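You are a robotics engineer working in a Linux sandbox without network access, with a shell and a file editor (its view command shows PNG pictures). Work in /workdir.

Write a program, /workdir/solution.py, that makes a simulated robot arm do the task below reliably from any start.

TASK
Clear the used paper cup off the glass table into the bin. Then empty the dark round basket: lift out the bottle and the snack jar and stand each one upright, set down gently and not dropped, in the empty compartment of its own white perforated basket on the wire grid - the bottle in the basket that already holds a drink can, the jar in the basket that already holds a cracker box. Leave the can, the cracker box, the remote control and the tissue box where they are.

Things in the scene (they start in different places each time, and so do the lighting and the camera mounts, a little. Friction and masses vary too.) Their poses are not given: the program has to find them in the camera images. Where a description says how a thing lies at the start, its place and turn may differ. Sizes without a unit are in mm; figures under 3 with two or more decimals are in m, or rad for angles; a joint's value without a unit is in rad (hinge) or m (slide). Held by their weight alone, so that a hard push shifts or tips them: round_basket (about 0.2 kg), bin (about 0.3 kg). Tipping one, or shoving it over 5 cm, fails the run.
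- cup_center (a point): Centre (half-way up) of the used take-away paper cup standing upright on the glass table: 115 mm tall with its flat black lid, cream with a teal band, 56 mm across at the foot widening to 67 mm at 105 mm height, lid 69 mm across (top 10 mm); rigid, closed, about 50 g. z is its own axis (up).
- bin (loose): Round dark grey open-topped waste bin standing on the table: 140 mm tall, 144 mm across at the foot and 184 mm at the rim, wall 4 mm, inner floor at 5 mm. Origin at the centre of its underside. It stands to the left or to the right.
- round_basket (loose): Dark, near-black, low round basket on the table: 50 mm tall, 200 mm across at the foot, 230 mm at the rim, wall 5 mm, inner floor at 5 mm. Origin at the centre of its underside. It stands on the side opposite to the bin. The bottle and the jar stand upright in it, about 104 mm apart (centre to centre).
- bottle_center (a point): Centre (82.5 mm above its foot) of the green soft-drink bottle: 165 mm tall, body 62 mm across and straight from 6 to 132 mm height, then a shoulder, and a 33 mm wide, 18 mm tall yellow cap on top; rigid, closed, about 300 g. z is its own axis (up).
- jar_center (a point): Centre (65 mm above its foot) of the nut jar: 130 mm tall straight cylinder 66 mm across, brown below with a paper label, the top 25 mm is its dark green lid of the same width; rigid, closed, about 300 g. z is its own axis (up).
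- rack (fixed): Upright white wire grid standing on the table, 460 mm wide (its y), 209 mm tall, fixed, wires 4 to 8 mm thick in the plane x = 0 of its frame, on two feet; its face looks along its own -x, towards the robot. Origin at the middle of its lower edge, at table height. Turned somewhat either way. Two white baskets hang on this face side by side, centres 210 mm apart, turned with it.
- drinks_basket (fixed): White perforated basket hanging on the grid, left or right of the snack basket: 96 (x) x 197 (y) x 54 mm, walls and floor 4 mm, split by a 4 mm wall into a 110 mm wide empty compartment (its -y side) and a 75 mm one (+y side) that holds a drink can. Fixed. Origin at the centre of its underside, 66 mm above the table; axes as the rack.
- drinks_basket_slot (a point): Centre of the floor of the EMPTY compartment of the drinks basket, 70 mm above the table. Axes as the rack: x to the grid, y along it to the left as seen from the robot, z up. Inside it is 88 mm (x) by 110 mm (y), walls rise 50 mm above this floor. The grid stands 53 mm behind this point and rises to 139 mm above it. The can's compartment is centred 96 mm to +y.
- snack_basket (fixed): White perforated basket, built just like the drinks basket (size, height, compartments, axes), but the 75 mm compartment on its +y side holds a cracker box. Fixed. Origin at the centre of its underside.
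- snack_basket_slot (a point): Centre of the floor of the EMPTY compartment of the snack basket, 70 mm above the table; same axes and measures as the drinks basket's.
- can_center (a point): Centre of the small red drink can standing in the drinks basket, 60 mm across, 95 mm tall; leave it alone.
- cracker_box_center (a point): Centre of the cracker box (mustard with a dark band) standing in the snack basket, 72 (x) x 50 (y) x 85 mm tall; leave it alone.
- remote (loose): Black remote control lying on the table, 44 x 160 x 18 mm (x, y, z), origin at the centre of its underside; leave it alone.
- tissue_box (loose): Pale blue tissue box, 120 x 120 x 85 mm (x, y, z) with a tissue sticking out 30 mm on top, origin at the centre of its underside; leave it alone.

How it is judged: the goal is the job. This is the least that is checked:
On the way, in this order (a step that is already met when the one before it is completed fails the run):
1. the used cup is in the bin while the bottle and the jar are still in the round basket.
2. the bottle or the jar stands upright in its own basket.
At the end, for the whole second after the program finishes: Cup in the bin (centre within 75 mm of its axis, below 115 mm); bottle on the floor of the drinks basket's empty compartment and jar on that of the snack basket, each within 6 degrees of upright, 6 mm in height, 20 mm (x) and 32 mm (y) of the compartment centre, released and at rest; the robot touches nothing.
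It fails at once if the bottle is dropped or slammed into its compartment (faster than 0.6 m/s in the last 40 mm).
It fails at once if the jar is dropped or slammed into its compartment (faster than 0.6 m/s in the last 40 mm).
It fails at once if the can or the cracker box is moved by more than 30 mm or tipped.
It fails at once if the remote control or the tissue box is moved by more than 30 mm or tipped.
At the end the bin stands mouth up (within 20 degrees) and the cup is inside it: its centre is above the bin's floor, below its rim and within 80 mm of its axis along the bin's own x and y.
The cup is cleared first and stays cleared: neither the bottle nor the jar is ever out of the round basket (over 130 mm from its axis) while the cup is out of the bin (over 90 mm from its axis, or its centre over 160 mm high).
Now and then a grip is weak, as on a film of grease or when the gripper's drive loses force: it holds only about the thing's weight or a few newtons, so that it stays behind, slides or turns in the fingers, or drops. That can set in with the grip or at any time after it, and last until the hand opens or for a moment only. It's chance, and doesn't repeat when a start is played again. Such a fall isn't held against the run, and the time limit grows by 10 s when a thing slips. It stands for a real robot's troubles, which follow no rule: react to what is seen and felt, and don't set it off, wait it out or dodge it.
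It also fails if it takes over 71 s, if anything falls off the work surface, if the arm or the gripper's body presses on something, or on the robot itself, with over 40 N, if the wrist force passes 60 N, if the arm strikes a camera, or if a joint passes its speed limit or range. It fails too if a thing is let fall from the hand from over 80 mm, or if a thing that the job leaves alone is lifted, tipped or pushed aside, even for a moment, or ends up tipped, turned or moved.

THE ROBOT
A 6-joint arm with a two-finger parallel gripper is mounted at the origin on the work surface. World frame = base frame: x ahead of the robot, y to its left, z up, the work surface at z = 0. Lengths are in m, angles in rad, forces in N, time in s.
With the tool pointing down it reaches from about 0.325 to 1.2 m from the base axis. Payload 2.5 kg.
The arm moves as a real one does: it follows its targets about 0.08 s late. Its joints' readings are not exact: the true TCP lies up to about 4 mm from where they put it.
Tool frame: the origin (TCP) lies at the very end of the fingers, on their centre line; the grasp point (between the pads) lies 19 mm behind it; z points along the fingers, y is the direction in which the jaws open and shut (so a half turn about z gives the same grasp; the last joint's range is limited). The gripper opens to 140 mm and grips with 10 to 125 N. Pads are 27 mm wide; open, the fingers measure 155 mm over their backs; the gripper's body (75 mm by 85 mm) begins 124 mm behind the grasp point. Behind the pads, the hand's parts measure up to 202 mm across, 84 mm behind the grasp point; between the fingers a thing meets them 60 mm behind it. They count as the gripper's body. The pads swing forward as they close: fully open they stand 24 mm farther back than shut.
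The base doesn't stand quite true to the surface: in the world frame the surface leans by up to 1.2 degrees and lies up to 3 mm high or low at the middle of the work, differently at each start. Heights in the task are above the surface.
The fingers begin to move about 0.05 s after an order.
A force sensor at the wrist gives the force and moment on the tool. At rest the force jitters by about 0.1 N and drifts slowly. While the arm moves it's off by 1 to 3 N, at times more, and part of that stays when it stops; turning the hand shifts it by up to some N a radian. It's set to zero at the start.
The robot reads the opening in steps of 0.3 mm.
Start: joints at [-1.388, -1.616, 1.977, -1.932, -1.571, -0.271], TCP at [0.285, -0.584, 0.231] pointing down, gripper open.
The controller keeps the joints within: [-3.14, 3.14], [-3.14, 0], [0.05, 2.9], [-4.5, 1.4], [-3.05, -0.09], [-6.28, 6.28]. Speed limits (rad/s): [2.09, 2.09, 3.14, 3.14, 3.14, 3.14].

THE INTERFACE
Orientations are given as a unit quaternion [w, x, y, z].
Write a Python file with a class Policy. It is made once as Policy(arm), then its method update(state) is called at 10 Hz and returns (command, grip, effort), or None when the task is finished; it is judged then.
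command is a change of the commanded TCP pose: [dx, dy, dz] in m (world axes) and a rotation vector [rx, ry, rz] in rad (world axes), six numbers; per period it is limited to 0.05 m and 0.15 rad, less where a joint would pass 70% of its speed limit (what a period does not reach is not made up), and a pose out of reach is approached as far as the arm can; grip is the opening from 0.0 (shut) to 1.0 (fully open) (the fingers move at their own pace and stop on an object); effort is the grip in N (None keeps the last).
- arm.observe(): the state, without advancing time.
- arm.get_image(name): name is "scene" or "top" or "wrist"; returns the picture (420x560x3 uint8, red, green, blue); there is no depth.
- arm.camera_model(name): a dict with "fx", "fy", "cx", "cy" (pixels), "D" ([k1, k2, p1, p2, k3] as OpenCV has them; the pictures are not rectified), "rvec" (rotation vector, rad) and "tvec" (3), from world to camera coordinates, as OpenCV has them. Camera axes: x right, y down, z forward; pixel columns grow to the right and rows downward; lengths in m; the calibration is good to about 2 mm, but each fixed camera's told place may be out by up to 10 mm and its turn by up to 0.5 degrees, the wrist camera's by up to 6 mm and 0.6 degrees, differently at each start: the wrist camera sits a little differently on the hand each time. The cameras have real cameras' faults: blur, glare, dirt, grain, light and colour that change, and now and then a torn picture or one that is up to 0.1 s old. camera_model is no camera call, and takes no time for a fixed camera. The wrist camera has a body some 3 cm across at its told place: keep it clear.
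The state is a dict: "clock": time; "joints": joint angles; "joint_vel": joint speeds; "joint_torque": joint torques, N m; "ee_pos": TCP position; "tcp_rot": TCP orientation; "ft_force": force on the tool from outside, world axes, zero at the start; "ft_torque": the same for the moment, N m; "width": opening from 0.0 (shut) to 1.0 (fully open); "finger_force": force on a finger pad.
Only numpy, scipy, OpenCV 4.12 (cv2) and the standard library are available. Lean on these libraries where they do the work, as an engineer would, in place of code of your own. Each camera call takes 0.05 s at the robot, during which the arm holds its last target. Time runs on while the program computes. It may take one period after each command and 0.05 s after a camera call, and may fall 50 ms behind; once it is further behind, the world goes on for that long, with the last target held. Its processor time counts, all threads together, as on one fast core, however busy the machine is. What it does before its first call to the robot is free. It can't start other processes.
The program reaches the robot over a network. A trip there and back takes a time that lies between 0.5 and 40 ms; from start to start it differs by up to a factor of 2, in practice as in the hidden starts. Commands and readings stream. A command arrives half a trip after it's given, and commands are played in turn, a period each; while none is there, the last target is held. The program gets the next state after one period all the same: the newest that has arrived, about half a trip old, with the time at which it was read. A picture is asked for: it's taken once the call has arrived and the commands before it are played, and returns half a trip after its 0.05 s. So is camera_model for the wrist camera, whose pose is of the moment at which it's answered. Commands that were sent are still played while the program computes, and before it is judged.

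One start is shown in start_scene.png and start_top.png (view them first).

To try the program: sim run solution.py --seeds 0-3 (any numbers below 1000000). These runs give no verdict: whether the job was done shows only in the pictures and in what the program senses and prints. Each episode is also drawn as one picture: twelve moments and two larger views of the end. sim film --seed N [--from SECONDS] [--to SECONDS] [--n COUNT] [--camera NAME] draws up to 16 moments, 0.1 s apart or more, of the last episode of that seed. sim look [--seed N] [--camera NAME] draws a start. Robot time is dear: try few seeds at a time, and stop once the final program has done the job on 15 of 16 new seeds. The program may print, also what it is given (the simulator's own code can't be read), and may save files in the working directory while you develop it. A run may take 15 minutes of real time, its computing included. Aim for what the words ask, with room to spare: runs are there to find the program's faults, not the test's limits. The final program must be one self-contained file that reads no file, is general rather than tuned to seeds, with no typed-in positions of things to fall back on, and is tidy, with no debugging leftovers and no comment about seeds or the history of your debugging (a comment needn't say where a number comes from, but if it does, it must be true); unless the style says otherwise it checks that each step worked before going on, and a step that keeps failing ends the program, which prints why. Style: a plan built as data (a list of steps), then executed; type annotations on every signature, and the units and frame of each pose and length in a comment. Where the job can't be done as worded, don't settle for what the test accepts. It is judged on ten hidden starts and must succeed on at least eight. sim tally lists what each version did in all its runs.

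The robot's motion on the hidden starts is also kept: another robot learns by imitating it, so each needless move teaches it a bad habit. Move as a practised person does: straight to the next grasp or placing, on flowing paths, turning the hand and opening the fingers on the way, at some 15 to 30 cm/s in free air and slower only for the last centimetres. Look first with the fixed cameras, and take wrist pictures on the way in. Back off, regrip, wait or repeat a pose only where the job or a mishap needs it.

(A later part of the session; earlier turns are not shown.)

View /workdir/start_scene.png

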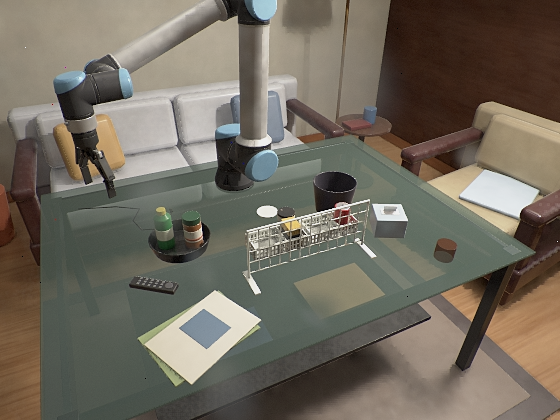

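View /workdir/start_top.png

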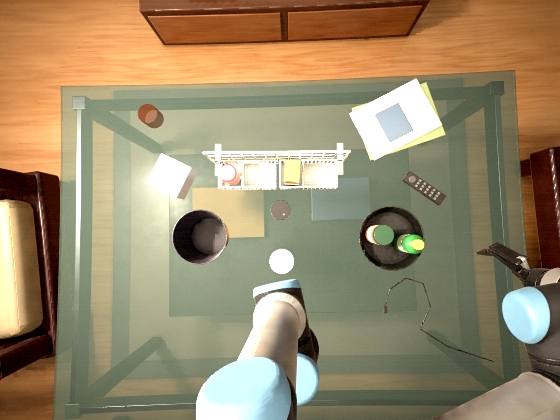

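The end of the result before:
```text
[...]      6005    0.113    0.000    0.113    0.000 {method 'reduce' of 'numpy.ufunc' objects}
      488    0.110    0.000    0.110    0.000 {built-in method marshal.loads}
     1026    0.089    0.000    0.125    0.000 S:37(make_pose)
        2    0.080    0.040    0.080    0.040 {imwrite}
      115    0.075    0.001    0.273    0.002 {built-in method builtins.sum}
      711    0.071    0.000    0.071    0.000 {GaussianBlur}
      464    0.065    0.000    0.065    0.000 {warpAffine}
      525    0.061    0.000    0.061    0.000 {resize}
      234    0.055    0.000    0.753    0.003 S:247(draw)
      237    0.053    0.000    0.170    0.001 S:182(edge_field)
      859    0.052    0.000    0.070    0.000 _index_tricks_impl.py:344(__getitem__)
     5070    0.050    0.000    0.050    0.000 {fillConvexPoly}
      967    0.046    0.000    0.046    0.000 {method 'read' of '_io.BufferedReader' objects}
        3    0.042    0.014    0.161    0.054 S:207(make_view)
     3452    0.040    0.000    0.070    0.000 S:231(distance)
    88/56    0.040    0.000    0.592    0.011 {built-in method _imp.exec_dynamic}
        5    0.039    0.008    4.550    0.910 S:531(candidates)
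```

```bash
cd /workdir; python3 - <<'E'
import re
p='dev/p3_vision.py';s=open(p).read()
a=s.index('def correlate');b=s.index('@dataclass\nclass Match')
s=s[:a]+'''def correlate(view: View, template: Template, reach: int) -> Array:
    """Agreement in edges and colours (1 is perfect) for each shift of up to `reach` pixels."""
    size = [fft.next_fast_len(n + 2 * reach, real=True) for n in template.weight.shape]
    shift = np.c_[np.eye(2), reach - template.origin]
    edges, colours = (np.moveaxis(cv2.warpAffine(image, shift, size[::-1], flags=cv2.INTER_NEAREST,
                                                 borderMode=cv2.BORDER_REFLECT), 2, 0).copy()
                      for image in (view.edges, view.colours))
    colours -= colours.mean(axis=(1, 2), keepdims=True)
    share = template.weight[None] / template.weight.sum()
    tints = np.moveaxis(template.colours, 2, 0)
    tints = tints - np.sum(share * tints, axis=(1, 2), keepdims=True)
    tints = share * tints / np.sqrt(np.sum(share * tints ** 2) + 1)
    lines = np.moveaxis(template.edges, 2, 0) / np.sum(template.edges ** 2)
    seen = fft.rfft2(np.vstack([edges, colours, np.sum(colours ** 2, axis=0, keepdims=True)]))
    drawn = fft.rfft2(np.vstack([lines, tints, share]), size).conj()
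    both = seen * drawn
    sums = fft.irfft2(np.vstack([[both[:2].sum(axis=0), both[2:5].sum(axis=0), both[5]],
                                 seen[2:5] * drawn[5]]), size)[:, :2 * reach + 1, :2 * reach + 1]
    variance = np.maximum(sums[2] - np.sum(sums[3:] ** 2, axis=0), 0) + 12.0
    return 0.65 * sums[0] + 0.35 * sums[1] / np.sqrt(variance)


'''+s[b:]
s=s.replace('''    edge, colour = correlate(view, template, reach)
    scores = 0.65 * edge + 0.35 * colour
''','''    scores = correlate(view, template, reach)
''')
s=s.replace('''    dither = np.random.default_rng(0).standard_normal(image.shape, np.float32)  # no flat patches
''','').replace(' + 2 * dither','')
open(p,'w').write(s)
p='dev/p4_world.py';s=open(p).read()
s=s.replace('''                edge, colour = correlate(view, template, reach)
''','').replace('''0.65 * edge + 0.35 * colour, (shifts + reach).astype(np.float32), None,
                    cv2.INTER_LINEAR)''','''correlate(view, template, reach), (shifts + reach).astype(np.float32), None,
                    cv2.INTER_LINEAR)''')
s=s.replace("self.things[shape], 0.022)","self.things[shape], 0.03)").replace("self.evidence(views, thing, 0.012)","self.evidence(views, thing, 0.016)")
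s=s.replace("step, cells = 0.004, 44","step, cells = 0.004, 58")
s=s.replace("camera, hand = self.from_tool(view), hand_solids(view.opening)","camera, hand = self.from_tool(view), moved(hand_solids(view.opening), make_pose(PAD_LOOK))")
s=s.replace("WORK_X, WORK_Y = (0.26, 0.94), (-0.60, 0.60)","PAD_LOOK = (-0.001, 0.0, -0.0035)  # m, tool frame: the pads as pictured, from their nominal place\nWORK_X, WORK_Y = (0.23, 0.92), (-0.575, 0.575)")
s=s.replace('''        rack = np.linalg.inv(self.things[RACK].pose())
        search(upright(CUP), WORK_X, WORK_Y,''','''        rack = np.linalg.inv(self.things[RACK].pose())
        search(upright(CUP), before, WORK_Y,''').replace("search(upright(BIN), WORK_X","search(upright(BIN), before").replace("search(upright(BOTTLE, FLOOR), WORK_X","before = WORK_X[0], self.things[RACK].place[0] - 0.035  # on the robot's side of the rack\n        search(upright(BOTTLE, FLOOR), before")
open(p,'w').write(s)
p='dev/p1_head.py';s=open(p).read()
s=s.replace("from scipy.optimize","from scipy import fft\nfrom scipy.optimize");open(p,'w').write(s)
E
cat > dev/t_ex.py <<'E'
from viz import *
for k in range(2):
    log,pics=pickle.load(open(f'data/ex{k}.pkl','rb'));w=S.World();V=[]
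    for p in pics:
        tw=np.zeros(6)
        if p['tag']: tw[:3]=(p['b']['ee_pos']-p['a']['ee_pos'])/(p['b']['clock']-p['a']['clock'])
        V.append(S.make_view(p['n'],[p['im']],p['m'],toolof(p['c']),p['c']['width']*.14,tw))
    w.survey(V[:2]);w.sight_pads(V[2]);w.adjust();ims=[]
    for v in V[3:11]:
        LOG.clear();t0=time.process_time()
        for t in list(w.things.values()): w.sight(v,t,.025)
        t1=time.process_time();w.adjust();t2=time.process_time()
        print('%.3f %.3f'%(t1-t0,t2-t1),' '.join(LOG));print('    ',*[S.transform(w.table(),[*t.place[:2],.1]) for t in w.things.values()],w.lean,w.mounts[2]*1000,np.array(list(w.lags.values()))[3:])
    sheet([overlay(w,v,tool=S.hand_solids(v.opening)) for v in V[2:11]],3,f'pics/e{k}.png')
E
export OMP_NUM_THREADS=1 OPENBLAS_NUM_THREADS=1; python3 -m cProfile -s cumtime dev/t_survey.py 'data/s00.pkl' | grep -E 'S:|data/' | head -24 | cut -c1-150; python3 dev/t_ex.py
```

View /workdir/pics/e1.png

```text
data/s00.pkl 2.17s :rack [1.26 0.65] t:rack 0.73/0.9(1.3,0.0) t:rack 0.69/0.9(2.0,0.3) s:rack 0.71/0.8(-3.7,4.9) s:rack 0.75/0.7(-3.3,3.7) :vote 207.8
        1    0.000    0.000    2.102    2.102 S:624(survey)
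        5    0.000    0.000    1.198    0.240 S:632(search)
        1    0.000    0.000    1.146    1.146 S:1(<module>)
       50    0.025    0.000    0.725    0.014 S:472(template)
        6    0.000    0.000    0.658    0.110 S:603(choose)
       18    0.002    0.000    0.652    0.036 S:532(evidence)
        5    0.016    0.003    0.634    0.127 S:538(candidates)
      128    0.030    0.000    0.573    0.004 S:247(draw)
      126    0.076    0.001    0.555    0.004 S:289(correlate)
        3    0.000    0.000    0.409    0.136 S:639(fix)
        1    0.008    0.008    0.397    0.397 S:572(rack_candidates)
      312    0.134    0.000    0.337    0.001 S:259(paint)
       12    0.001    0.000    0.310    0.026 S:505(sight)
      184    0.005    0.000    0.298    0.002 S:269(mask)
       52    0.006    0.000    0.209    0.004 S:320(match)
     5586    0.204    0.000    0.204    0.000 S:596(<genexpr>)
     4850    0.151    0.000    0.151    0.000 S:226(project)
        4    0.001    0.000    0.131    0.033 S:426(adjust)
      131    0.041    0.000    0.123    0.001 S:183(edge_field)
      957    0.087    0.000    0.123    0.000 S:38(make_pose)
     4984    0.119    0.000    0.122    0.000 S:51(transform)
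      844    0.013    0.000    0.120    0.000 S:350(pose)
        3    0.002    0.001    0.116    0.039 S:208(make_view)
0.066 0.019 w:rack 0.44/0.3(-2.3,-0.7) w:rack None w:bott None w:roun None w:jar None w:bin 0.66/0.6(-1.6,3.2) w:cup 0.44/0.9(-1.9,0.7)
     [0.698 0.102 0.104] [0.34  0.362 0.107] [0.39  0.375 0.107] [0.44  0.396 0.108] [ 0.49  -0.282  0.1  ] [ 0.534 -0.097  0.102] [0.011 0.    0.003] [ 1.743  2.468 -0.052 -1.762 -0.569  0.018] [-0.]
0.077 0.015 w:rack 0.53/0.5(-1.1,-0.1) w:rack None w:bott None w:roun None w:jar None w:bin 0.54/0.7(1.5,-0.7) w:cup 0.68/1.0(0.3,0.1)
     [0.699 0.102 0.105] [0.34  0.361 0.108] [0.39  0.374 0.108] [0.44  0.395 0.108] [ 0.491 -0.283  0.102] [ 0.534 -0.098  0.104] [0.009 0.001 0.005] [ 1.465  2.544 -0.224 -1.609  0.526 -0.708] [-0.    -0.002]
0.117 0.021 w:rack 0.71/0.9(0.9,0.1) w:rack 0.49/0.4(-0.1,0.6) w:bott 0.48/0.4(-0.2,2.1) w:roun 0.42/0.3(0.6,2.0) w:jar 0.44/0.4(-0.3,2.1) w:bin 0.67/0.3(-0.6,-0.9) w:cup 0.67/1.0(0.2,0.1)
     [0.698 0.1   0.107] [0.339 0.359 0.111] [0.389 0.372 0.111] [0.439 0.393 0.111] [ 0.491 -0.284  0.102] [ 0.534 -0.099  0.104] [0.013 0.002 0.005] [ 1.706  2.448 -0.251 -2.387 -1.278 -3.11 ] [-0.    -0.001  0.   ]
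0.109 0.017 w:rack 0.61/0.8(0.2,0.3) w:rack 0.45/0.4(-0.0,0.8) w:bott None w:roun None w:jar 0.50/0.3(-0.2,1.0) w:bin None w:cup 0.80/0.2(0.1,0.2)
     [0.698 0.1   0.107] [0.34  0.358 0.112] [0.389 0.371 0.112] [0.438 0.393 0.112] [ 0.491 -0.284  0.102] [ 0.534 -0.099  0.105] [0.015 0.001 0.006] [ 1.723  2.4   -0.238 -2.599 -1.396 -3.199] [-0. -0. -0. -0.]
0.111 0.014 w:rack 0.65/0.7(-0.5,0.3) w:rack 0.53/0.5(-0.6,0.5) w:bott None w:roun 0.75/0.2(-1.7,3.2) w:jar 0.31/0.4(-8.5,7.0) w:bin None w:cup 0.82/0.1(-0.4,-0.0)
     [0.698 0.1   0.108] [0.339 0.358 0.112] [0.389 0.371 0.112] [0.438 0.392 0.112] [ 0.491 -0.284  0.102] [ 0.534 -0.099  0.105] [0.015 0.001 0.006] [ 1.725  2.431 -0.241 -2.388 -1.308 -2.819] [ 0.    -0.001 -0.     0.     0.005]
0.103 0.015 w:rack 0.59/0.4(-0.4,0.3) w:rack 0.53/0.8(-0.3,0.3) w:bott None w:roun 0.82/0.1(-8.0,-7.7) w:jar None w:bin None w:cup None
     [0.697 0.1   0.108] [0.339 0.358 0.112] [0.389 0.371 0.112] [0.438 0.392 0.112] [ 0.491 -0.284  0.102] [ 0.534 -0.099  0.105] [0.015 0.001 0.006] [ 1.758  2.441 -0.241 -2.291 -1.342 -2.384] [-0.    -0.001 -0.    -0.     0.004  0.   ]
0.114 0.024 w:rack 0.64/0.1(0.0,1.0) w:rack 0.74/0.5(-0.5,0.9) w:bott None w:roun 0.79/0.5(0.2,1.8) w:jar 0.71/0.7(-0.3,1.3) w:bin None w:cup None
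     [0.697 0.1   0.107] [0.338 0.357 0.112] [0.387 0.369 0.112] [0.436 0.392 0.112] [ 0.491 -0.284  0.102] [ 0.534 -0.099  0.104] [0.015 0.002 0.006] [ 2.025  2.463 -0.242 -2.064 -2.465 -0.655] [ 0.     0.     0.    -0.     0.004 -0.     0.   ]
0.114 0.024 w:rack 0.62/0.1(0.9,0.8) w:rack 0.75/0.5(-0.6,0.1) w:bott None w:roun 0.79/0.5(0.0,0.8) w:jar 0.74/0.7(-0.2,0.8) w:bin None w:cup None
     [0.697 0.1   0.107] [0.338 0.357 0.112] [0.386 0.369 0.112] [0.436 0.392 0.112] [ 0.491 -0.284  0.102] [ 0.534 -0.099  0.104] [0.015 0.003 0.006] [ 2.072  2.473 -0.253 -1.915 -2.663 -0.188] [-0.     0.     0.    -0.     0.003 -0.    -0.    -0.   ]
0.102 0.034 w:rack 0.50/0.3(-0.0,-2.9) w:rack None w:bott 0.84/0.3(0.9,-0.4) w:roun 0.80/0.7(1.7,-2.1) w:jar 0.78/1.0(1.2,-1.9) w:bin None w:cup 0.59/0.5(-1.0,-2.0)
     [0.712 0.049 0.1  ] [ 0.414 -0.279  0.1  ] [ 0.46 -0.3   0.1 ] [ 0.507 -0.323  0.1  ] [0.36  0.277 0.102] [0.543 0.041 0.1  ] [0.002 0.004 0.   ] [-2.765  1.9   -0.209 -0.501 -2.771  1.171] [0.]
0.118 0.021 w:rack 0.59/0.4(-1.0,0.6) w:rack 0.61/0.2(-1.1,1.6) w:bott 0.89/0.5(1.7,0.3) w:roun 0.76/0.7(1.1,-0.5) w:jar 0.88/0.9(1.3,-0.9) w:bin None w:cup 0.62/1.0(0.1,0.5)
     [0.712 0.049 0.1  ] [ 0.415 -0.279  0.102] [ 0.461 -0.3    0.102] [ 0.508 -0.323  0.101] [0.36  0.276 0.102] [0.543 0.041 0.101] [0.    0.006 0.001] [-3.215  1.944 -0.431 -0.574 -1.046 -0.134] [-0.    -0.005]
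0.127 0.020 w:rack 0.64/0.6(0.0,-0.1) w:rack 0.65/0.5(-0.1,-0.0) w:bott 0.93/0.1(1.2,1.2) w:roun 0.67/0.3(4.7,0.6) w:jar 0.73/0.5(0.8,0.4) w:bin 0.50/0.3(-5.9,4.1) w:cup 0.56/1.0(0.8,-0.8)
     [0.713 0.049 0.101] [ 0.416 -0.28   0.104] [ 0.462 -0.301  0.103] [ 0.509 -0.323  0.103] [0.36  0.275 0.105] [0.545 0.039 0.103] [0.001 0.01  0.003] [-3.438  1.598 -0.613 -2.629 -0.105 -0.413] [-0.    -0.001 -0.   ]
0.118 0.015 w:rack 0.72/0.8(-0.3,-0.3) w:rack 0.77/0.5(-0.1,-0.1) w:bott None w:roun 0.80/0.1(6.9,2.8) w:jar None w:bin None w:cup 0.71/0.3(-0.3,-0.1)
     [0.713 0.049 0.101] [ 0.416 -0.28   0.104] [ 0.462 -0.301  0.103] [ 0.509 -0.323  0.103] [0.36  0.276 0.105] [0.545 0.04  0.103] [0.    0.011 0.003] [-3.451  1.572 -0.599 -2.742 -0.027 -0.396] [ 0.    -0.002  0.    -0.   ]
0.101 0.024 w:rack 0.72/0.6(-0.9,-0.1) w:rack 0.72/0.7(-0.4,-0.1) w:bott None w:roun None w:jar None w:bin None w:cup 0.73/0.3(-0.6,-0.1)
     [0.713 0.049 0.101] [ 0.416 -0.28   0.104] [ 0.462 -0.301  0.103] [ 0.509 -0.323  0.103] [0.36  0.276 0.105] [0.545 0.04  0.102] [0.    0.011 0.002] [-3.438  1.565 -0.583 -2.773 -0.094 -0.439] [ 0.    -0.002 -0.     0.     0.007]
0.090 0.014 w:rack 0.70/0.4(-0.2,-0.1) w:rack 0.74/0.7(0.0,0.0) w:bott None w:roun None w:jar None w:bin None w:cup 0.81/0.2(-0.1,-0.1)
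     [0.713 0.049 0.101] [ 0.416 -0.28   0.104] [ 0.462 -0.301  0.103] [ 0.509 -0.323  0.103] [0.36  0.276 0.105] [0.545 0.04  0.102] [0.    0.011 0.002] [-3.427  1.567 -0.578 -2.765 -0.158 -0.479] [ 0.    -0.002  0.    -0.     0.007 -0.   ]
0.073 0.012 w:rack 0.76/0.1(-2.6,-0.0) w:rack 0.64/0.4(-0.3,0.8) w:bott None w:roun None w:jar None w:bin 0.50/0.3(-0.1,-0.3) w:cup 0.68/0.5(-0.3,-0.0)
     [0.712 0.049 0.1  ] [ 0.416 -0.28   0.104] [ 0.462 -0.301  0.103] [ 0.509 -0.324  0.103] [0.359 0.276 0.104] [0.545 0.04  0.102] [-0.001  0.011  0.002] [-3.255  1.604 -0.555 -2.528 -0.9   -0.014] [-0.    -0.002  0.     0.     0.007 -0.     0.   ]
0.081 0.019 w:rack 0.76/0.1(-2.2,0.0) w:rack 0.64/0.4(-0.5,0.3) w:bott None w:roun None w:jar None w:bin 0.51/0.3(-0.0,-0.2) w:cup 0.72/0.5(-0.2,-0.1)
     [0.712 0.049 0.1  ] [ 0.416 -0.28   0.104] [ 0.462 -0.301  0.103] [ 0.509 -0.324  0.103] [0.359 0.276 0.104] [0.545 0.04  0.102] [-0.001  0.011  0.002] [-3.182  1.614 -0.546 -2.423 -1.238  0.077] [ 0.    -0.002 -0.    -0.     0.007 -0.     0.     0.   ]
```

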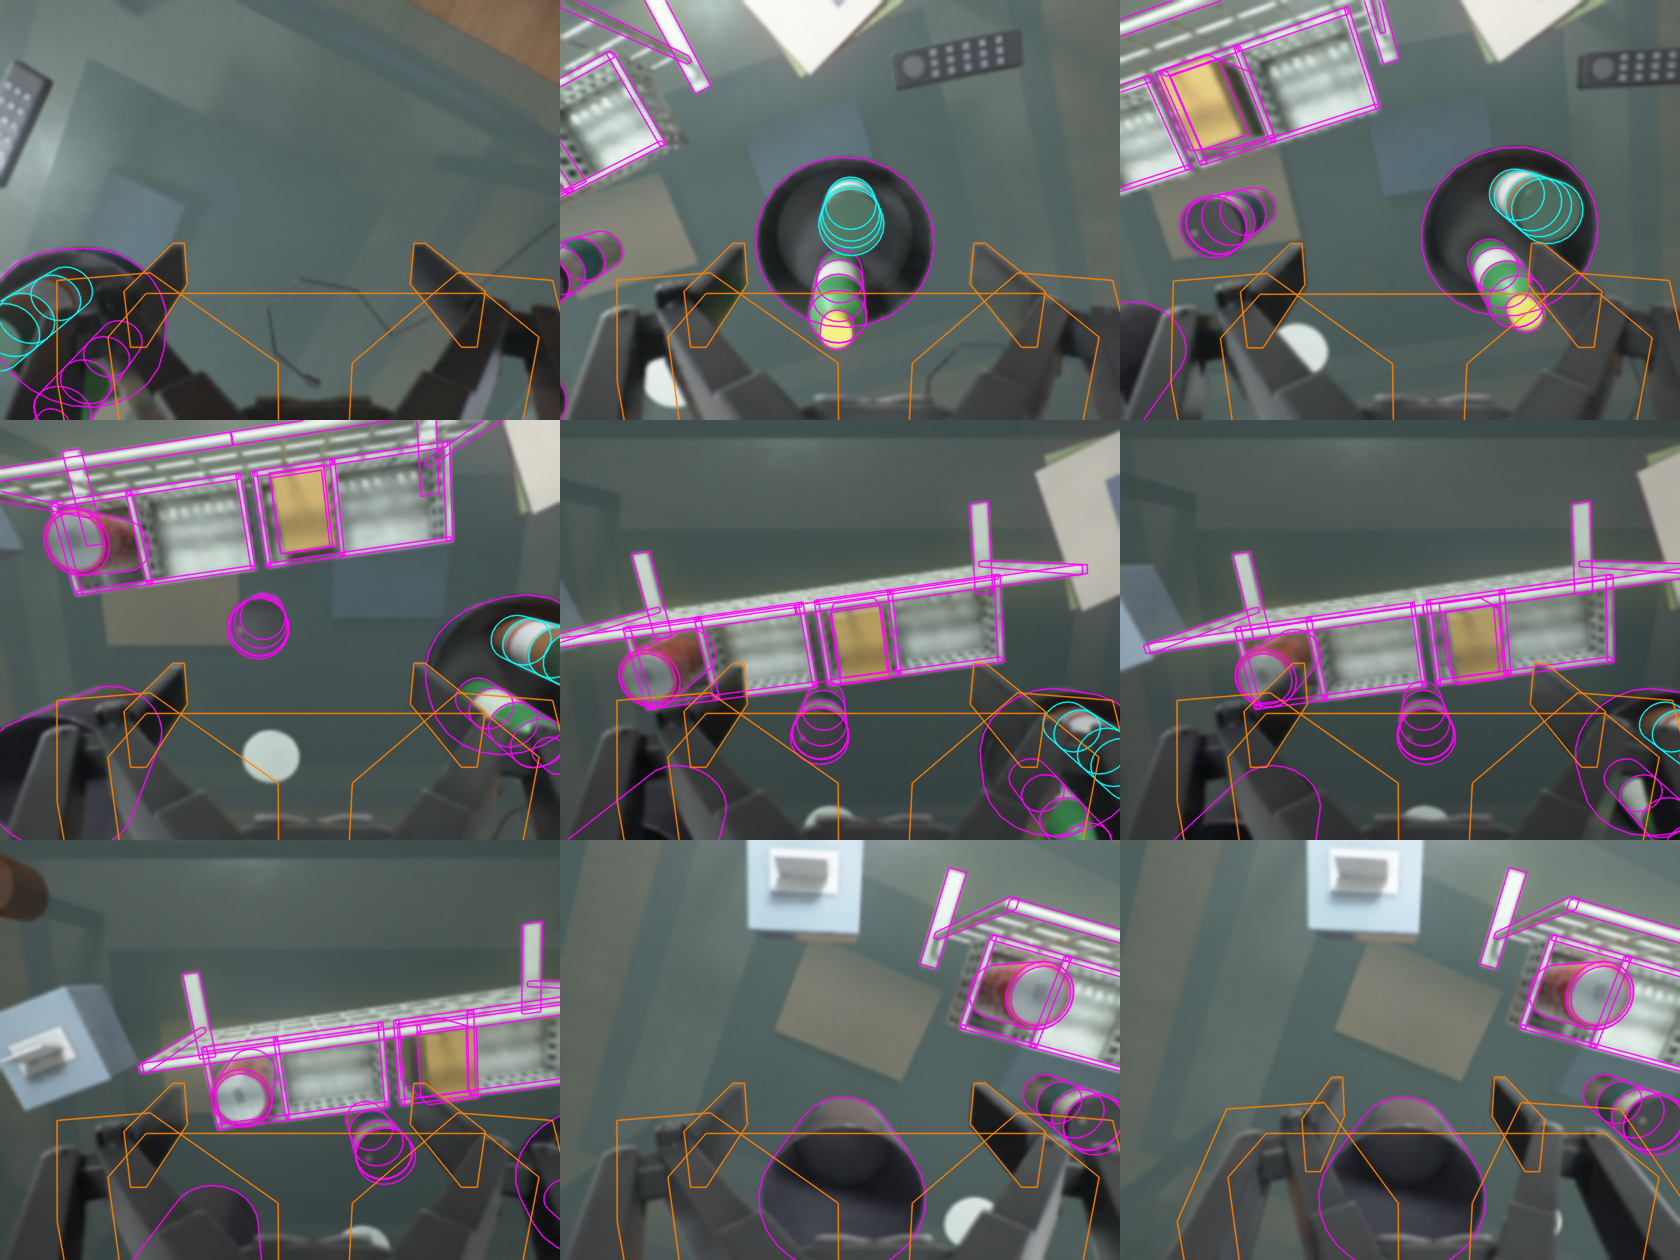

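```bash
cd /workdir; python3 - <<'E'
def sub(p,*pairs):
    s=open(p).read()
    for a,b in pairs:
        assert a in s,a
        s=s.replace(a,b)
    open(p,'w').write(s)
sub('dev/p2_shapes.py',
('''    outline = [(inner - 0.002, tip - 0.058), (outer, tip - 0.066), (0.065, -0.150), (0.010, -0.143)]
    links = [Solid(np.array([(x, s * y, z) for x in (-0.019, 0.019) for y, z in outline]), FINGER)''',
'''    outline = [(inner + 0.003, tip - 0.062), (outer, tip - 0.070), (0.065, -0.160), (0.018, -0.160)]
    links = [Solid(np.array([(x, s * y, z) for x in (-0.014, 0.018) for y, z in outline]), FINGER)'''),
("block((-0.038, 0.038), (-0.045, 0.045), (-0.160, -0.140), FINGER)","block((-0.020, 0.020), (-0.045, 0.045), (-0.170, -0.155), FINGER)"),
('''    pose = np.eye(4)
    pose[:3, :3] = Rotation.from_euler("ZY", [yaw, pitch]).as_matrix()
    pose[:3, 3] = position
    return pose
''','''    cy, sy, cp, sp = np.cos(yaw), np.sin(yaw), np.cos(pitch), np.sin(pitch)
    x, y, z = position
    return np.array([[cy * cp, -sy, cy * sp, x], [sy * cp, cy, sy * sp, y], [-sp, 0, cp, z],
                     [0, 0, 0, 1]])
'''))
sub('dev/p3_vision.py',
('''def make_view(camera: str, frames: Sequence[Array], model: dict[str, Any], tool: Array,
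              opening: float, twist: Array) -> View:
    """The mean of `frames` as a view; `twist` is the TCP's (m/s and rad/s, world)."""
''','''def told_pose(model: dict[str, Any]) -> Array:
    """The pose, world to camera, in a camera model."""
    pose = np.eye(4)
    pose[:3, :3], pose[:3, 3] = Rotation.from_rotvec(model["rvec"]).as_matrix(), model["tvec"]
    return pose


def make_view(camera: str, frames: Sequence[Array], model: dict[str, Any], told: Array,
              tool: Array, opening: float, twist: Array) -> View:
    """The mean of `frames` as a view; `twist` is the TCP's (m/s and rad/s, world)."""
'''),
('''    told = np.eye(4)
    told[:3, :3], told[:3, 3] = cv2.Rodrigues(np.asarray(model["rvec"], float))[0], model["tvec"]
''',''))
sub('dev/p4_world.py',
("LAG, LAG_SIGMA = 0.05, 0.02  # s by which a wrist picture is older than its camera's pose","LAG, LAG_SIGMA = -0.003, 0.02  # s by which a wrist picture is older than the state before it"),
('''            if other.shape is thing.shape:
                continue
''','''            spot = transform(camera, other.centre())
            apart = np.linalg.norm(spot / np.linalg.norm(spot) - middle / np.linalg.norm(middle))
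            if other.shape is thing.shape or apart > sum(
                    np.hypot(t.shape.radius, t.shape.height / 2) / np.linalg.norm(p)
                    for t, p in ((thing, middle), (other, spot))):
                continue
'''),
('''        gx, gy = np.meshgrid(np.arange(WORK_X[0] - pad * step, WORK_X[1] + pad * step, step),
                             np.arange(WORK_Y[0] - pad * step, WORK_Y[1] + pad * step, step),
                             indexing="ij")
''','''        gx, gy = np.meshgrid(np.arange(WORK_X[0], WORK_X[1] + pad * step, step),
                             np.arange(*WORK_Y, step), indexing="ij")
'''),("step, pad = 0.005, 60","step, pad = 0.005, 54"),("np.arange(-36, 37, 1.5)","np.arange(-30, 31, 1.5)"),
("self.choose(views, options[:4])","self.choose(views, options[:3])"),
)
sub('dev/t_survey.py',("d[n+'_model'],T","d[n+'_model'],S.told_pose(d[n+'_model']),T"))
E
cat > dev/p5_motion.py <<'E'
# ------------------------------------------------------------------------------------------ motion

PERIOD = 0.1  # s
TRAVEL, APPROACH, CREEP = 0.27, 0.15, 0.02  # m/s: free air, last centimetres, feeling for a floor
TURN_RATE = 1.1  # rad/s
MARGIN = 0.03  # m of room that a route keeps


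def posts(things: Iterable[Thing]) -> Array:
    """Upright cylinders that enclose `things`: rows of x, y, radius and top (m, table frame)."""
    rows = []
    for thing in things:
        shape = thing.shape
        if shape is RACK:
            parts = [(0, y, GRID_TOP, 0.005) for y in np.linspace(-GRID_Y, GRID_Y, 24)]
            parts += [(SLOT[0], y, WALL_TOP, 0.053) for y in np.linspace(-0.165, 0.165, 12)]
            rows += [(*transform(thing.pose(), p[:3])[:2], p[3], p[2]) for p in parts]
            continue
        for x, y, z in transform(thing.pose(), np.outer([0, 0.5, 1], [0, 0, shape.height])):
            rows.append((x, y, shape.radius, z + shape.radius * abs(np.sin(thing.pitch))))
    return np.array(rows)


def gaps(points: Array, obstacles: Array, radius: float = 0.0) -> Array:
    """Room (m) between level discs at `points` (m) and each of the posts `obstacles`."""
    beside = np.linalg.norm(points[..., None, :2] - obstacles[:, :2], axis=-1) - obstacles[:, 2]
    return np.maximum(beside - radius, points[..., None, 2] - obstacles[:, 3])


def route(start: Array, goal: Array, discs: Sequence[tuple[float, float]],
          obstacles: Array) -> list[Array]:
    """The waypoints, one at most, that the shortest clear way from `start` to `goal` needs.

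    All in m, table frame. `discs` are what moves: radius and height above the TCP. Where the
    start or the goal has less room than MARGIN, that much is enough.
    """
    def room(points: Array) -> Array:
        return np.min([gaps(points + [0, 0, rise], obstacles, radius) for radius, rise in discs],
                      axis=(0, 1))

    needed = np.minimum(MARGIN, room(np.array([start, goal])) - 0.004)
    across = np.cross(goal - start, [0, 0, 1])
    across /= np.linalg.norm(across) + 1e-9
    ceiling = max(start[2], goal[2])
    vias = [np.r_[(start + share * (goal - start) + side * across)[:2], ceiling + rise]
            for share, side, rise in product((0, 0.25, 0.5, 0.75, 1), np.arange(-3, 4) * 0.04,
                                             (0, 0.03, 0.06, 0.1))]
    vias.sort(key=lambda via: np.linalg.norm(via - start) + np.linalg.norm(goal - via))
    for way in [[], *([via] for via in vias)]:
        stops = np.array([start, *way, goal])
        if np.all(room(np.linspace(stops[:-1], stops[1:], 20).reshape(-1, 3)) >= needed):
            return way
    return [np.r_[end[:2], ceiling + 0.12] for end in (start, goal)]


def hand_room(hand: Array, opening: float, obstacles: Array) -> float:
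    """Least room (m) between the posts `obstacles` and the hand at an opening (m), table frame."""
    body = block((-0.040, 0.095), (-0.045, 0.045), (-0.245, -0.205), FINGER)  # with the camera
    palm = block((-0.040, 0.040), (-0.045, 0.045), (-0.205, -0.143), FINGER)
    points = np.vstack([s.corners for s in (*hand_solids(opening), palm, body)])
    return float(gaps(transform(tool_pose(hand), points), obstacles).min())


class Motion:
    """A lead point runs along straight legs; the commands follow its running mean, which rounds
    the corners and eases each start and stop."""
    WEIGHTS = np.array([1, 2, 3, 2, 1]) / 9

    def __init__(self, hand: Array) -> None:
        self.sent = hand  # the hand last commanded
        self.halt(hand)

    def halt(self, hand: Array) -> None:
        """Give up the path and stay at `hand`."""
        self.lead = hand
        self.trail = deque([hand] * len(self.WEIGHTS), maxlen=len(self.WEIGHTS))

    def advance(self, goal: Array, speed: float) -> float:
        """Move the lead one period towards the hand `goal` at `speed` (m/s); the time left (s)."""
        change = goal - self.lead
        time = max(np.linalg.norm(change[:3]) / speed, np.linalg.norm(change[3:]) / TURN_RATE)
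        periods = max(1, int(np.ceil(time / PERIOD - 0.1)))
        self.lead = self.lead + change / periods
        return (periods - 1) * PERIOD

    def at_rest(self) -> bool:
        """Whether the commands have caught up with the lead."""
        return bool(np.allclose(self.sent, self.lead, rtol=0, atol=1e-6))

    def command(self) -> Array:
        """This period's change of the TCP: m and a rotation vector (rad), world frame."""
        self.trail.append(self.lead)
        before, self.sent = self.sent, self.WEIGHTS @ np.array(self.trail)
        return displacement(tool_pose(before), tool_pose(self.sent))


def displacement(before: Array, after: Array) -> Array:
    """The shift (m) and turn (rad) between two poses, in their parent frame."""
    turn = Rotation.from_matrix(after[:3, :3] @ before[:3, :3].T).as_rotvec()
    return np.r_[after[:3, 3] - before[:3, 3], turn]


E
cat > dev/p6_policy.py <<'E'
# ------------------------------------------------------------------------------------------ policy

EFFORT = 20.0  # N: several times what the weights need, and it lets a pressed thing slide
BUMP = 15.0  # N of sudden wrist force that stops a move
TOUCH = 4.0  # N of support that shows a thing is down
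HOVER = 0.045  # m above a top or a rim, from where the hand goes straight down
TRIES = 4  # for each thing


def state_pose(state: dict[str, Any]) -> Array:
    """The pose, tool to world, in a state."""
    pose = make_pose(state["ee_pos"])
    pose[:3, :3] = Rotation.from_quat(state["tcp_rot"], scalar_first=True).as_matrix()
    return pose


@dataclass(frozen=True)
class Load:
    """A thing in the hand. It can only slide along the pads, or turn about the jaw axis."""
    shape: Shape
    x: float  # m, tool frame: the point of its axis that is at its grip height
    z: float
    tilt: float = 0.0  # rad: the thing's pitch less the hand's

    def pose(self) -> Array:
        """Own to tool frame."""
        return (np.diag([1.0, -1.0, -1.0, 1.0]) @ make_pose([self.x, 0, -self.z], 0, self.tilt)
                @ make_pose([0, 0, -self.shape.grip_height]))

    def solids(self) -> list[Solid]:
        """Its parts, tool frame."""
        return moved(self.shape.solids, self.pose())


class Policy:
    """Executes PLAN. Its actions are generators that yield one command per period."""

    def __init__(self, arm: Any) -> None:
        self.arm = arm
        self.state: dict[str, Any] = arm.observe()
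        self.models = {camera: arm.camera_model(camera) for camera in CAMERAS}
        tool = state_pose(self.state)
        self.wrist_mount = told_pose(self.models["wrist"]) @ tool  # pose, tool to camera
        self.motion = Motion(np.r_[tool[:3, 3], np.arctan2(tool[1, 0], tool[0, 0]), 0.0])
        self.world = World()
        self.opening = FULL_OPENING  # m, as ordered
        self.load: Load | None = None
        self.forces: deque[Array] = deque(maxlen=6)  # N, world: the latest wrist readings
        self.program = self.execute(PLAN)

    def update(self, state: dict[str, Any]) -> Command | None:
        """The next command, or None when the plan is over."""
        self.state = state
        self.forces.append(np.asarray(state["ft_force"]))
        return next(self.program, None)

    def execute(self, plan: Sequence[Step]) -> Action:
        """Do each step. After a mishap, take stock and go back to where the plan then applies."""
        index, failures = 0, Counter()
        while index < len(plan):
            step = plan[index]
            try:
                yield from step.action(self, step.shape)
                index += 1
            except StepFailed as reason:
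                print(f"{self.state['clock']:.1f} s, {step.title}: {reason}")
                return
        yield from self.settle()
        print(f"done in {self.state['clock']:.1f} s")

    # Sensing

    def look(self, camera: str = "wrist", frames: int = 1) -> View:
        """Take a picture, or the mean of several."""
        before = self.arm.observe()
        pictures = [self.arm.get_image(camera) for _ in range(frames)]
        after = self.arm.observe()
        tool, model = state_pose(before), self.models[camera]
        twist = displacement(tool, state_pose(after)) / max(after["clock"] - before["clock"], 0.05)
        told = self.wrist_mount @ np.linalg.inv(tool) if camera == "wrist" else told_pose(model)
        return make_view(camera, pictures, model, told, tool, before["width"] * FULL_OPENING, twist)

    def glance(self, *shapes: Shape) -> bool:
        """Refine the places of things from a wrist picture; whether the first one was seen."""
        view = self.look()
        if self.load:
            self.check_load(view)
        carried = self.load.solids() if self.load else []
        seen = [self.world.sight(view, self.world.things[shape], 0.03, carried) for shape in shapes]
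        self.world.adjust()
        return seen[0]

    def check_load(self, view: View) -> None:
        """See how the load sits in the fingers."""
        camera = self.world.from_tool(view)
        covers = moved(hand_solids(view.opening), camera)
        found = match(view, draw(view, moved(self.load.solids(), camera), covers), 12)
        DBG(view, 'load', found)

    def width(self) -> float:
        """The fingers' opening as read (m)."""
        return self.state["width"] * FULL_OPENING

    def push(self) -> Array:
        """How far the wrist force has just risen above its recent level (N, world)."""
        return self.forces[-1] - np.median(list(self.forces)[:3], axis=0)

    # Moving

    def tick(self) -> Action:
        """Let one period pass, and make sure that the load is still there."""
        yield self.motion.command(), self.opening / FULL_OPENING, EFFORT
        if self.load and self.width() < 2 * self.load.shape.radius - 0.012:
            raise StepFailed(f"the {self.load.shape.name} slipped out of the fingers")

    def stop(self) -> None:
        """Stay where the TCP now is."""
        self.motion.halt(np.r_[self.state["ee_pos"], self.motion.sent[3:]])

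    def glide(self, goal: Array, speed: float, short: float = 0.0) -> Action:
        """Lead the hand to `goal` at `speed` (m/s), or to within `short` (s) of it."""
        left = np.inf
        while left > short + 1e-6:
            left = self.motion.advance(goal, speed)
            yield from self.tick()
            if np.linalg.norm(self.push()) > BUMP:
                self.stop()
                raise StepFailed("the hand ran into something")

    def settle(self) -> Action:
        """Let the commands catch up with the lead."""
        while not self.motion.at_rest():
            yield from self.tick()

    def work_fingers(self, opening: float) -> Action:
        """Order an opening (m) and wait until the fingers are there or stop on something."""
        self.opening = opening
        yield from self.tick()
        for _ in range(8):
            before = self.width()
            yield from self.tick()
            if abs(self.width() - opening) < 0.003 or abs(self.width() - before) < 0.001:
                return

    def travel(self, goal: Array, short: float, skip: Shape | None = None) -> Action:
        """Lead the hand around all things but `skip` to within `short` (s) of `goal`."""
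        table, start = self.world.table(), self.motion.lead
        discs = [(max(self.opening, self.width()) / 2 + 0.01, 0.005), (0.09, 0.07)]
        if self.load:
            discs.append((self.load.shape.radius, -self.load.pose()[2, 3]))
        ends = transform(np.linalg.inv(table), [start[:3], goal[:3]])
        way = route(*ends, discs, posts(t for t in self.world.everything() if t.shape is not skip))
        stops = np.array([start[:3], *(transform(table, via) for via in way), goal[:3]])
        lengths = np.cumsum(np.linalg.norm(np.diff(stops, axis=0), axis=1)) + 1e-9
        DBG(None, 'route', stops)
        for stop, length in zip(stops[1:-1], lengths):
            turn = start[3:] + (goal[3:] - start[3:]) * length / lengths[-1]
            left = (lengths[-1] - length) / TRAVEL
            yield from self.glide(np.r_[stop, turn], TRAVEL, max(0.0, short - left))
            if left < short:
                return
        yield from self.glide(goal, TRAVEL, short)

    def hand_for(self, load: Load, foot: Array, yaw: float, pitch: float = 0.0) -> Array:
        """The hand that holds `load` with its `foot` (m, table frame) there, at that yaw and pitch."""
        turn = [yaw, pitch - load.tilt]
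        offset = transform(tool_pose(np.r_[0, 0, 0, turn]), load.pose()[:3, 3])
        return np.r_[transform(self.world.table(), foot) - offset, turn]

    def best_yaw(self, load: Load, foot: Array, opening: float, then: float) -> float:
        """The yaw (rad) with room for the hand that turns least, now and on to the yaw `then`."""
        now = self.motion.lead[3]
        obstacles = posts(t for t in self.world.everything() if t.shape is not load.shape)

        def cost(yaw: float) -> float:
            room = hand_room(self.hand_for(load, foot, yaw), opening, obstacles)
            return (yaw - now) ** 2 + 2 * (yaw - then) ** 2 + 300 * max(0.0, 0.025 - room)

        return min(then + np.radians(np.arange(-90, 91, 7.5)), key=cost)

    # Steps

    def survey(self, _: Shape | None) -> Action:
        """Find everything with the fixed cameras, and the wrist camera's seat on the hand."""
        self.world.survey([self.look("top", 3), self.look("scene", 2)])
        self.world.sight_pads(self.look())
        self.world.adjust()
        yield from ()

    def pick(self, shape: Shape) -> Action:
        """Grasp a standing thing from above and lift it."""
        world, thing = self.world, self.world.things[shape]
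        load = Load(shape, 0.0, -GRASP_DEPTH - pad_setback(2 * shape.radius))
        self.opening = 2 * shape.radius + 0.036
        yaw = self.best_yaw(load, thing.pose()[:3, 3], self.opening, world.things[RACK].place[2])
        hover = shape.height - shape.grip_height - load.z + HOVER - 0.01

        def above(rise: float) -> Array:
            return self.hand_for(load, thing.pose()[:3, 3] + [0, 0, rise], yaw)

        yield from self.travel(above(hover), 0.1)
        seen = self.glance(shape, RACK if shape is CUP else BASKET)
        yield from self.glide(above(hover), TRAVEL)
        yield from self.glide(above(hover - 0.03), APPROACH)
        if not self.glance(shape) and not seen:
            raise StepFailed(f"the {shape.name} is not where it was seen")
        yield from self.glide(above(0.015), APPROACH)
        yield from self.glide(above(0.0), APPROACH / 2)
        yield from self.tick()
        yield from self.tick()
        yield from self.tick()
        yield from self.work_fingers(0.0)
        if abs(self.width() - 2 * shape.radius) > 0.006:
            raise StepFailed(f"the fingers closed to {self.width() * 1000:.0f} mm")
        self.load = load
        del world.things[shape]
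        yield from self.glide(above(0.02), APPROACH)
        yield from self.glide(above(0.135), TRAVEL)

    def set_down(self, into: Shape, spot: Callable[[], Array], rim: float, yaw: float) -> Action:
        """Carry the load over the `rim` (m) of `into` to `spot` (m, table frame) and let it go."""
        shape = self.load.shape

        def above(rise: float) -> Array:
            return self.hand_for(self.load, spot() + [0, 0, rise], yaw)

        hover = rim - spot()[2] + HOVER
        yield from self.travel(above(hover), 0.2)
        self.glance(into)
        yield from self.glide(above(hover), TRAVEL)
        yield from self.glide(above(hover - 0.03), APPROACH)
        self.glance(into)
        yield from self.glide(above(0.02), APPROACH)
        yield from self.glide(above(0.008), APPROACH / 2)
        while self.push()[2] < TOUCH:
            if self.state["ee_pos"][2] < above(-0.015)[2]:
                raise StepFailed(f"the {shape.name} met no floor")
            self.motion.advance(above(-0.025), CREEP)
            yield from self.tick()
        DBG(None, 'touch', (self.state["ee_pos"] - above(0)[:3]) * 1000)
        self.stop()
        clear = above(shape.height - shape.grip_height - self.load.z + MARGIN)
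        self.load = None
        yield from self.work_fingers(2 * shape.radius + 0.022)
        self.world.things[shape] = Thing(shape, np.r_[spot()[:2], 0.0], spot()[2])
        yield from self.glide(clear, TRAVEL * 0.8)
        if not self.glance(shape):
            raise StepFailed(f"the {shape.name} does not stand where it was put")

    def put_in_bin(self, shape: Shape) -> Action:
        """Stand the load on the bin's floor."""
        place = self.world.things[BIN]
        yield from self.set_down(BIN, lambda: np.r_[place.place[:2], FLOOR], BIN.height,
                                 self.motion.lead[3])

    def put_in_slot(self, shape: Shape) -> Action:
        """Stand the load in the empty compartment of its own basket, the jaws along the grid."""
        side = self.world.drinks_side * (1 if shape is BOTTLE else -1)
        yield from self.set_down(RACK, lambda: self.world.in_rack(SLOT, side), WALL_TOP,
                                 self.world.things[RACK].place[2])


@dataclass(frozen=True)
class Step:
    """One line of the plan: an action of the policy and the thing it is done to."""
    title: str
    action: Callable[[Policy, Any], Action]
    shape: Shape | None = None


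PLAN = [
    Step("look over the table", Policy.survey),
    Step("pick up the cup", Policy.pick, CUP),
    Step("put the cup in the bin", Policy.put_in_bin, CUP),
    Step("pick up the bottle", Policy.pick, BOTTLE),
    Step("stand the bottle beside the can", Policy.put_in_slot, BOTTLE),
    Step("pick up the jar", Policy.pick, JAR),
    Step("stand the jar beside the cracker box", Policy.put_in_slot, JAR),
]
E
sed -i 's/^from collections import deque/from collections import Counter, deque/' dev/p1_head.py
cat > dev/wrap.txt <<'E'

import pickle as _pk, time as _time
_L=[]; _ST={}
def DBG(v,n,f):
    if hasattr(f,'score'): t=f"{v.camera[0]}:{n[:4]} {f.score:.2f}/{f.in_sight:.1f}({f.shift[0]:.1f},{f.shift[1]:.1f})"
    else: t=f"{v.camera[0] if v else ''}:{n[:5]} {np.round(f,3).tolist() if f is not None else None}"
    _L.append((_ST.get('t',0),t))
_Base=Policy
class _Arm:
    def __init__(s,a): s.a=a; s.pics=[]
    def observe(s): return s.a.observe()
    def camera_model(s,n): return s.a.camera_model(n)
    def get_image(s,n):
        b=s.a.observe(); im=s.a.get_image(n); s.pics.append((n,im,b,s.a.observe())); return im
class Policy(_Base):
    def __init__(self,arm):
        self.log=[]; _L.clear(); super().__init__(_Arm(arm))
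    def update(self,s):
        _ST['t']=s['clock']; t=_time.process_time()
        try: r=super().update(s)
        except Exception:
            import traceback; traceback.print_exc(); print(traceback.format_exc()); r=None
        self.log.append((s,self.motion.sent,self.opening,_time.process_time()-t,self.load is not None))
        if r is None:
            fin=[(n,self.arm.a.get_image(n)) for n in ('top','scene','wrist')]
            fn='data/run_%d.pkl'%(_time.time_ns()//1000000%10**8); print(fn)
            _pk.dump(dict(log=self.log,pics=self.arm.pics,models=self.models,L=_L,fin=fin),open(fn,'wb'))
        return r
E
cat > dev/build.sh <<'E'
cd /workdir
cat dev/p[0-9]_*.py | grep -v '^ *DBG(' > solution.py
cat dev/p[0-9]_*.py dev/wrap.txt > dev/trial.py
E
cat > dev/show.py <<'E'
import sys,pickle,numpy as np,itertools
np.set_printoptions(precision=3,suppress=True,linewidth=200)
d=pickle.load(open(sys.argv[1],'rb'))
for t,g in itertools.groupby(d['L'],key=lambda x:x[0]):
    if t>0.2 or len(sys.argv)==3: print('%.1f'%t,' '.join(x[1] for x in g))
if len(sys.argv)>3:
    for s,p,o,c,l in d['log']:
        if float(sys.argv[2])<=s['clock']<=float(sys.argv[3]): print('%.2f'%s['clock'],s['ee_pos'],'%.4f'%p[2],s['ft_force'].round(1),'w%.1f f%.1f cpu%.0f'%(s['width']*140,s['finger_force'],c*1000),int(l))
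E
sh dev/build.sh; sim run dev/trial.py --seeds 0
```

```text
seed 0: ran (1.74 s)
  peaks (forces smoothed over 0.04 s; joint_speed as a share of its limit): {'wrist_N': 0.03, 'joint_speed': 0.0}
  printed:
    Traceback (most recent call last):
      File "/workdir/dev/trial.py", line 1073, in update
        try: r=super().update(s)
               ~~~~~~~~~~~~~~^^^
      File "/workdir/dev/trial.py", line 829, in update
        return next(self.program, None)
      File "/workdir/dev/trial.py", line 837, in execute
        yield from step.action(self, step.shape)
      File "/workdir/dev/trial.py", line 959, in survey
        self.world.survey([self.look("top", 3), self.look("scene", 2)])
        ~~~~~~~~~~~~~~~~~^^^^^^^^^^^^^^^^^^^^^^^^^^^^^^^^^^^^^^^^^^^^^^
      File "/workdir/dev/trial.py", line 655, in survey
        self.choose(views, self.rack_candidates(views))
                           ~~~~~~~~~~~~~~~~~~~~^^^^^^^
      File "/workdir/dev/trial.py", line 604, in rack_candidates
        scores = sum(weight * layers[z][pad + i:i - pad, pad + j:j - pad]
    ValueError: operands could not be broadcast together with shapes (84,122) (84,0) 
    Traceback (most recent call last):
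      File "/workdir/dev/trial.py", line 1073, in update
        try: r=super().update(s)
               ~~~~~~~~~~~~~~^^^
      File "/workdir/dev/trial.py", line 829, in update
        return next(self.program, None)
      File "/workdir/dev/trial.py", line 837, in execute
        yield from step.action(self, step.shape)
      File "/workdir/dev/trial.py", line 959, in survey
        self.world.survey([self.look("top", 3), self.look("scene", 2)])
        ~~~~~~~~~~~~~~~~~^^^^^^^^^^^^^^^^^^^^^^^^^^^^^^^^^^^^^^^^^^^^^^
      File "/workdir/dev/trial.py", line 655, in survey
        self.choose(views, self.rack_candidates(views))
                           ~~~~~~~~~~~~~~~~~~~~^^^^^^^
      File "/workdir/dev/trial.py", line 604, in rack_candidates
        scores = sum(weight * layers[z][pad + i:i - pad, pad + j:j - pad]
    ValueError: operands could not be broadcast together with shapes (84,122) (84,0) 
    
    data/run_15646128.pkl
1 run
```

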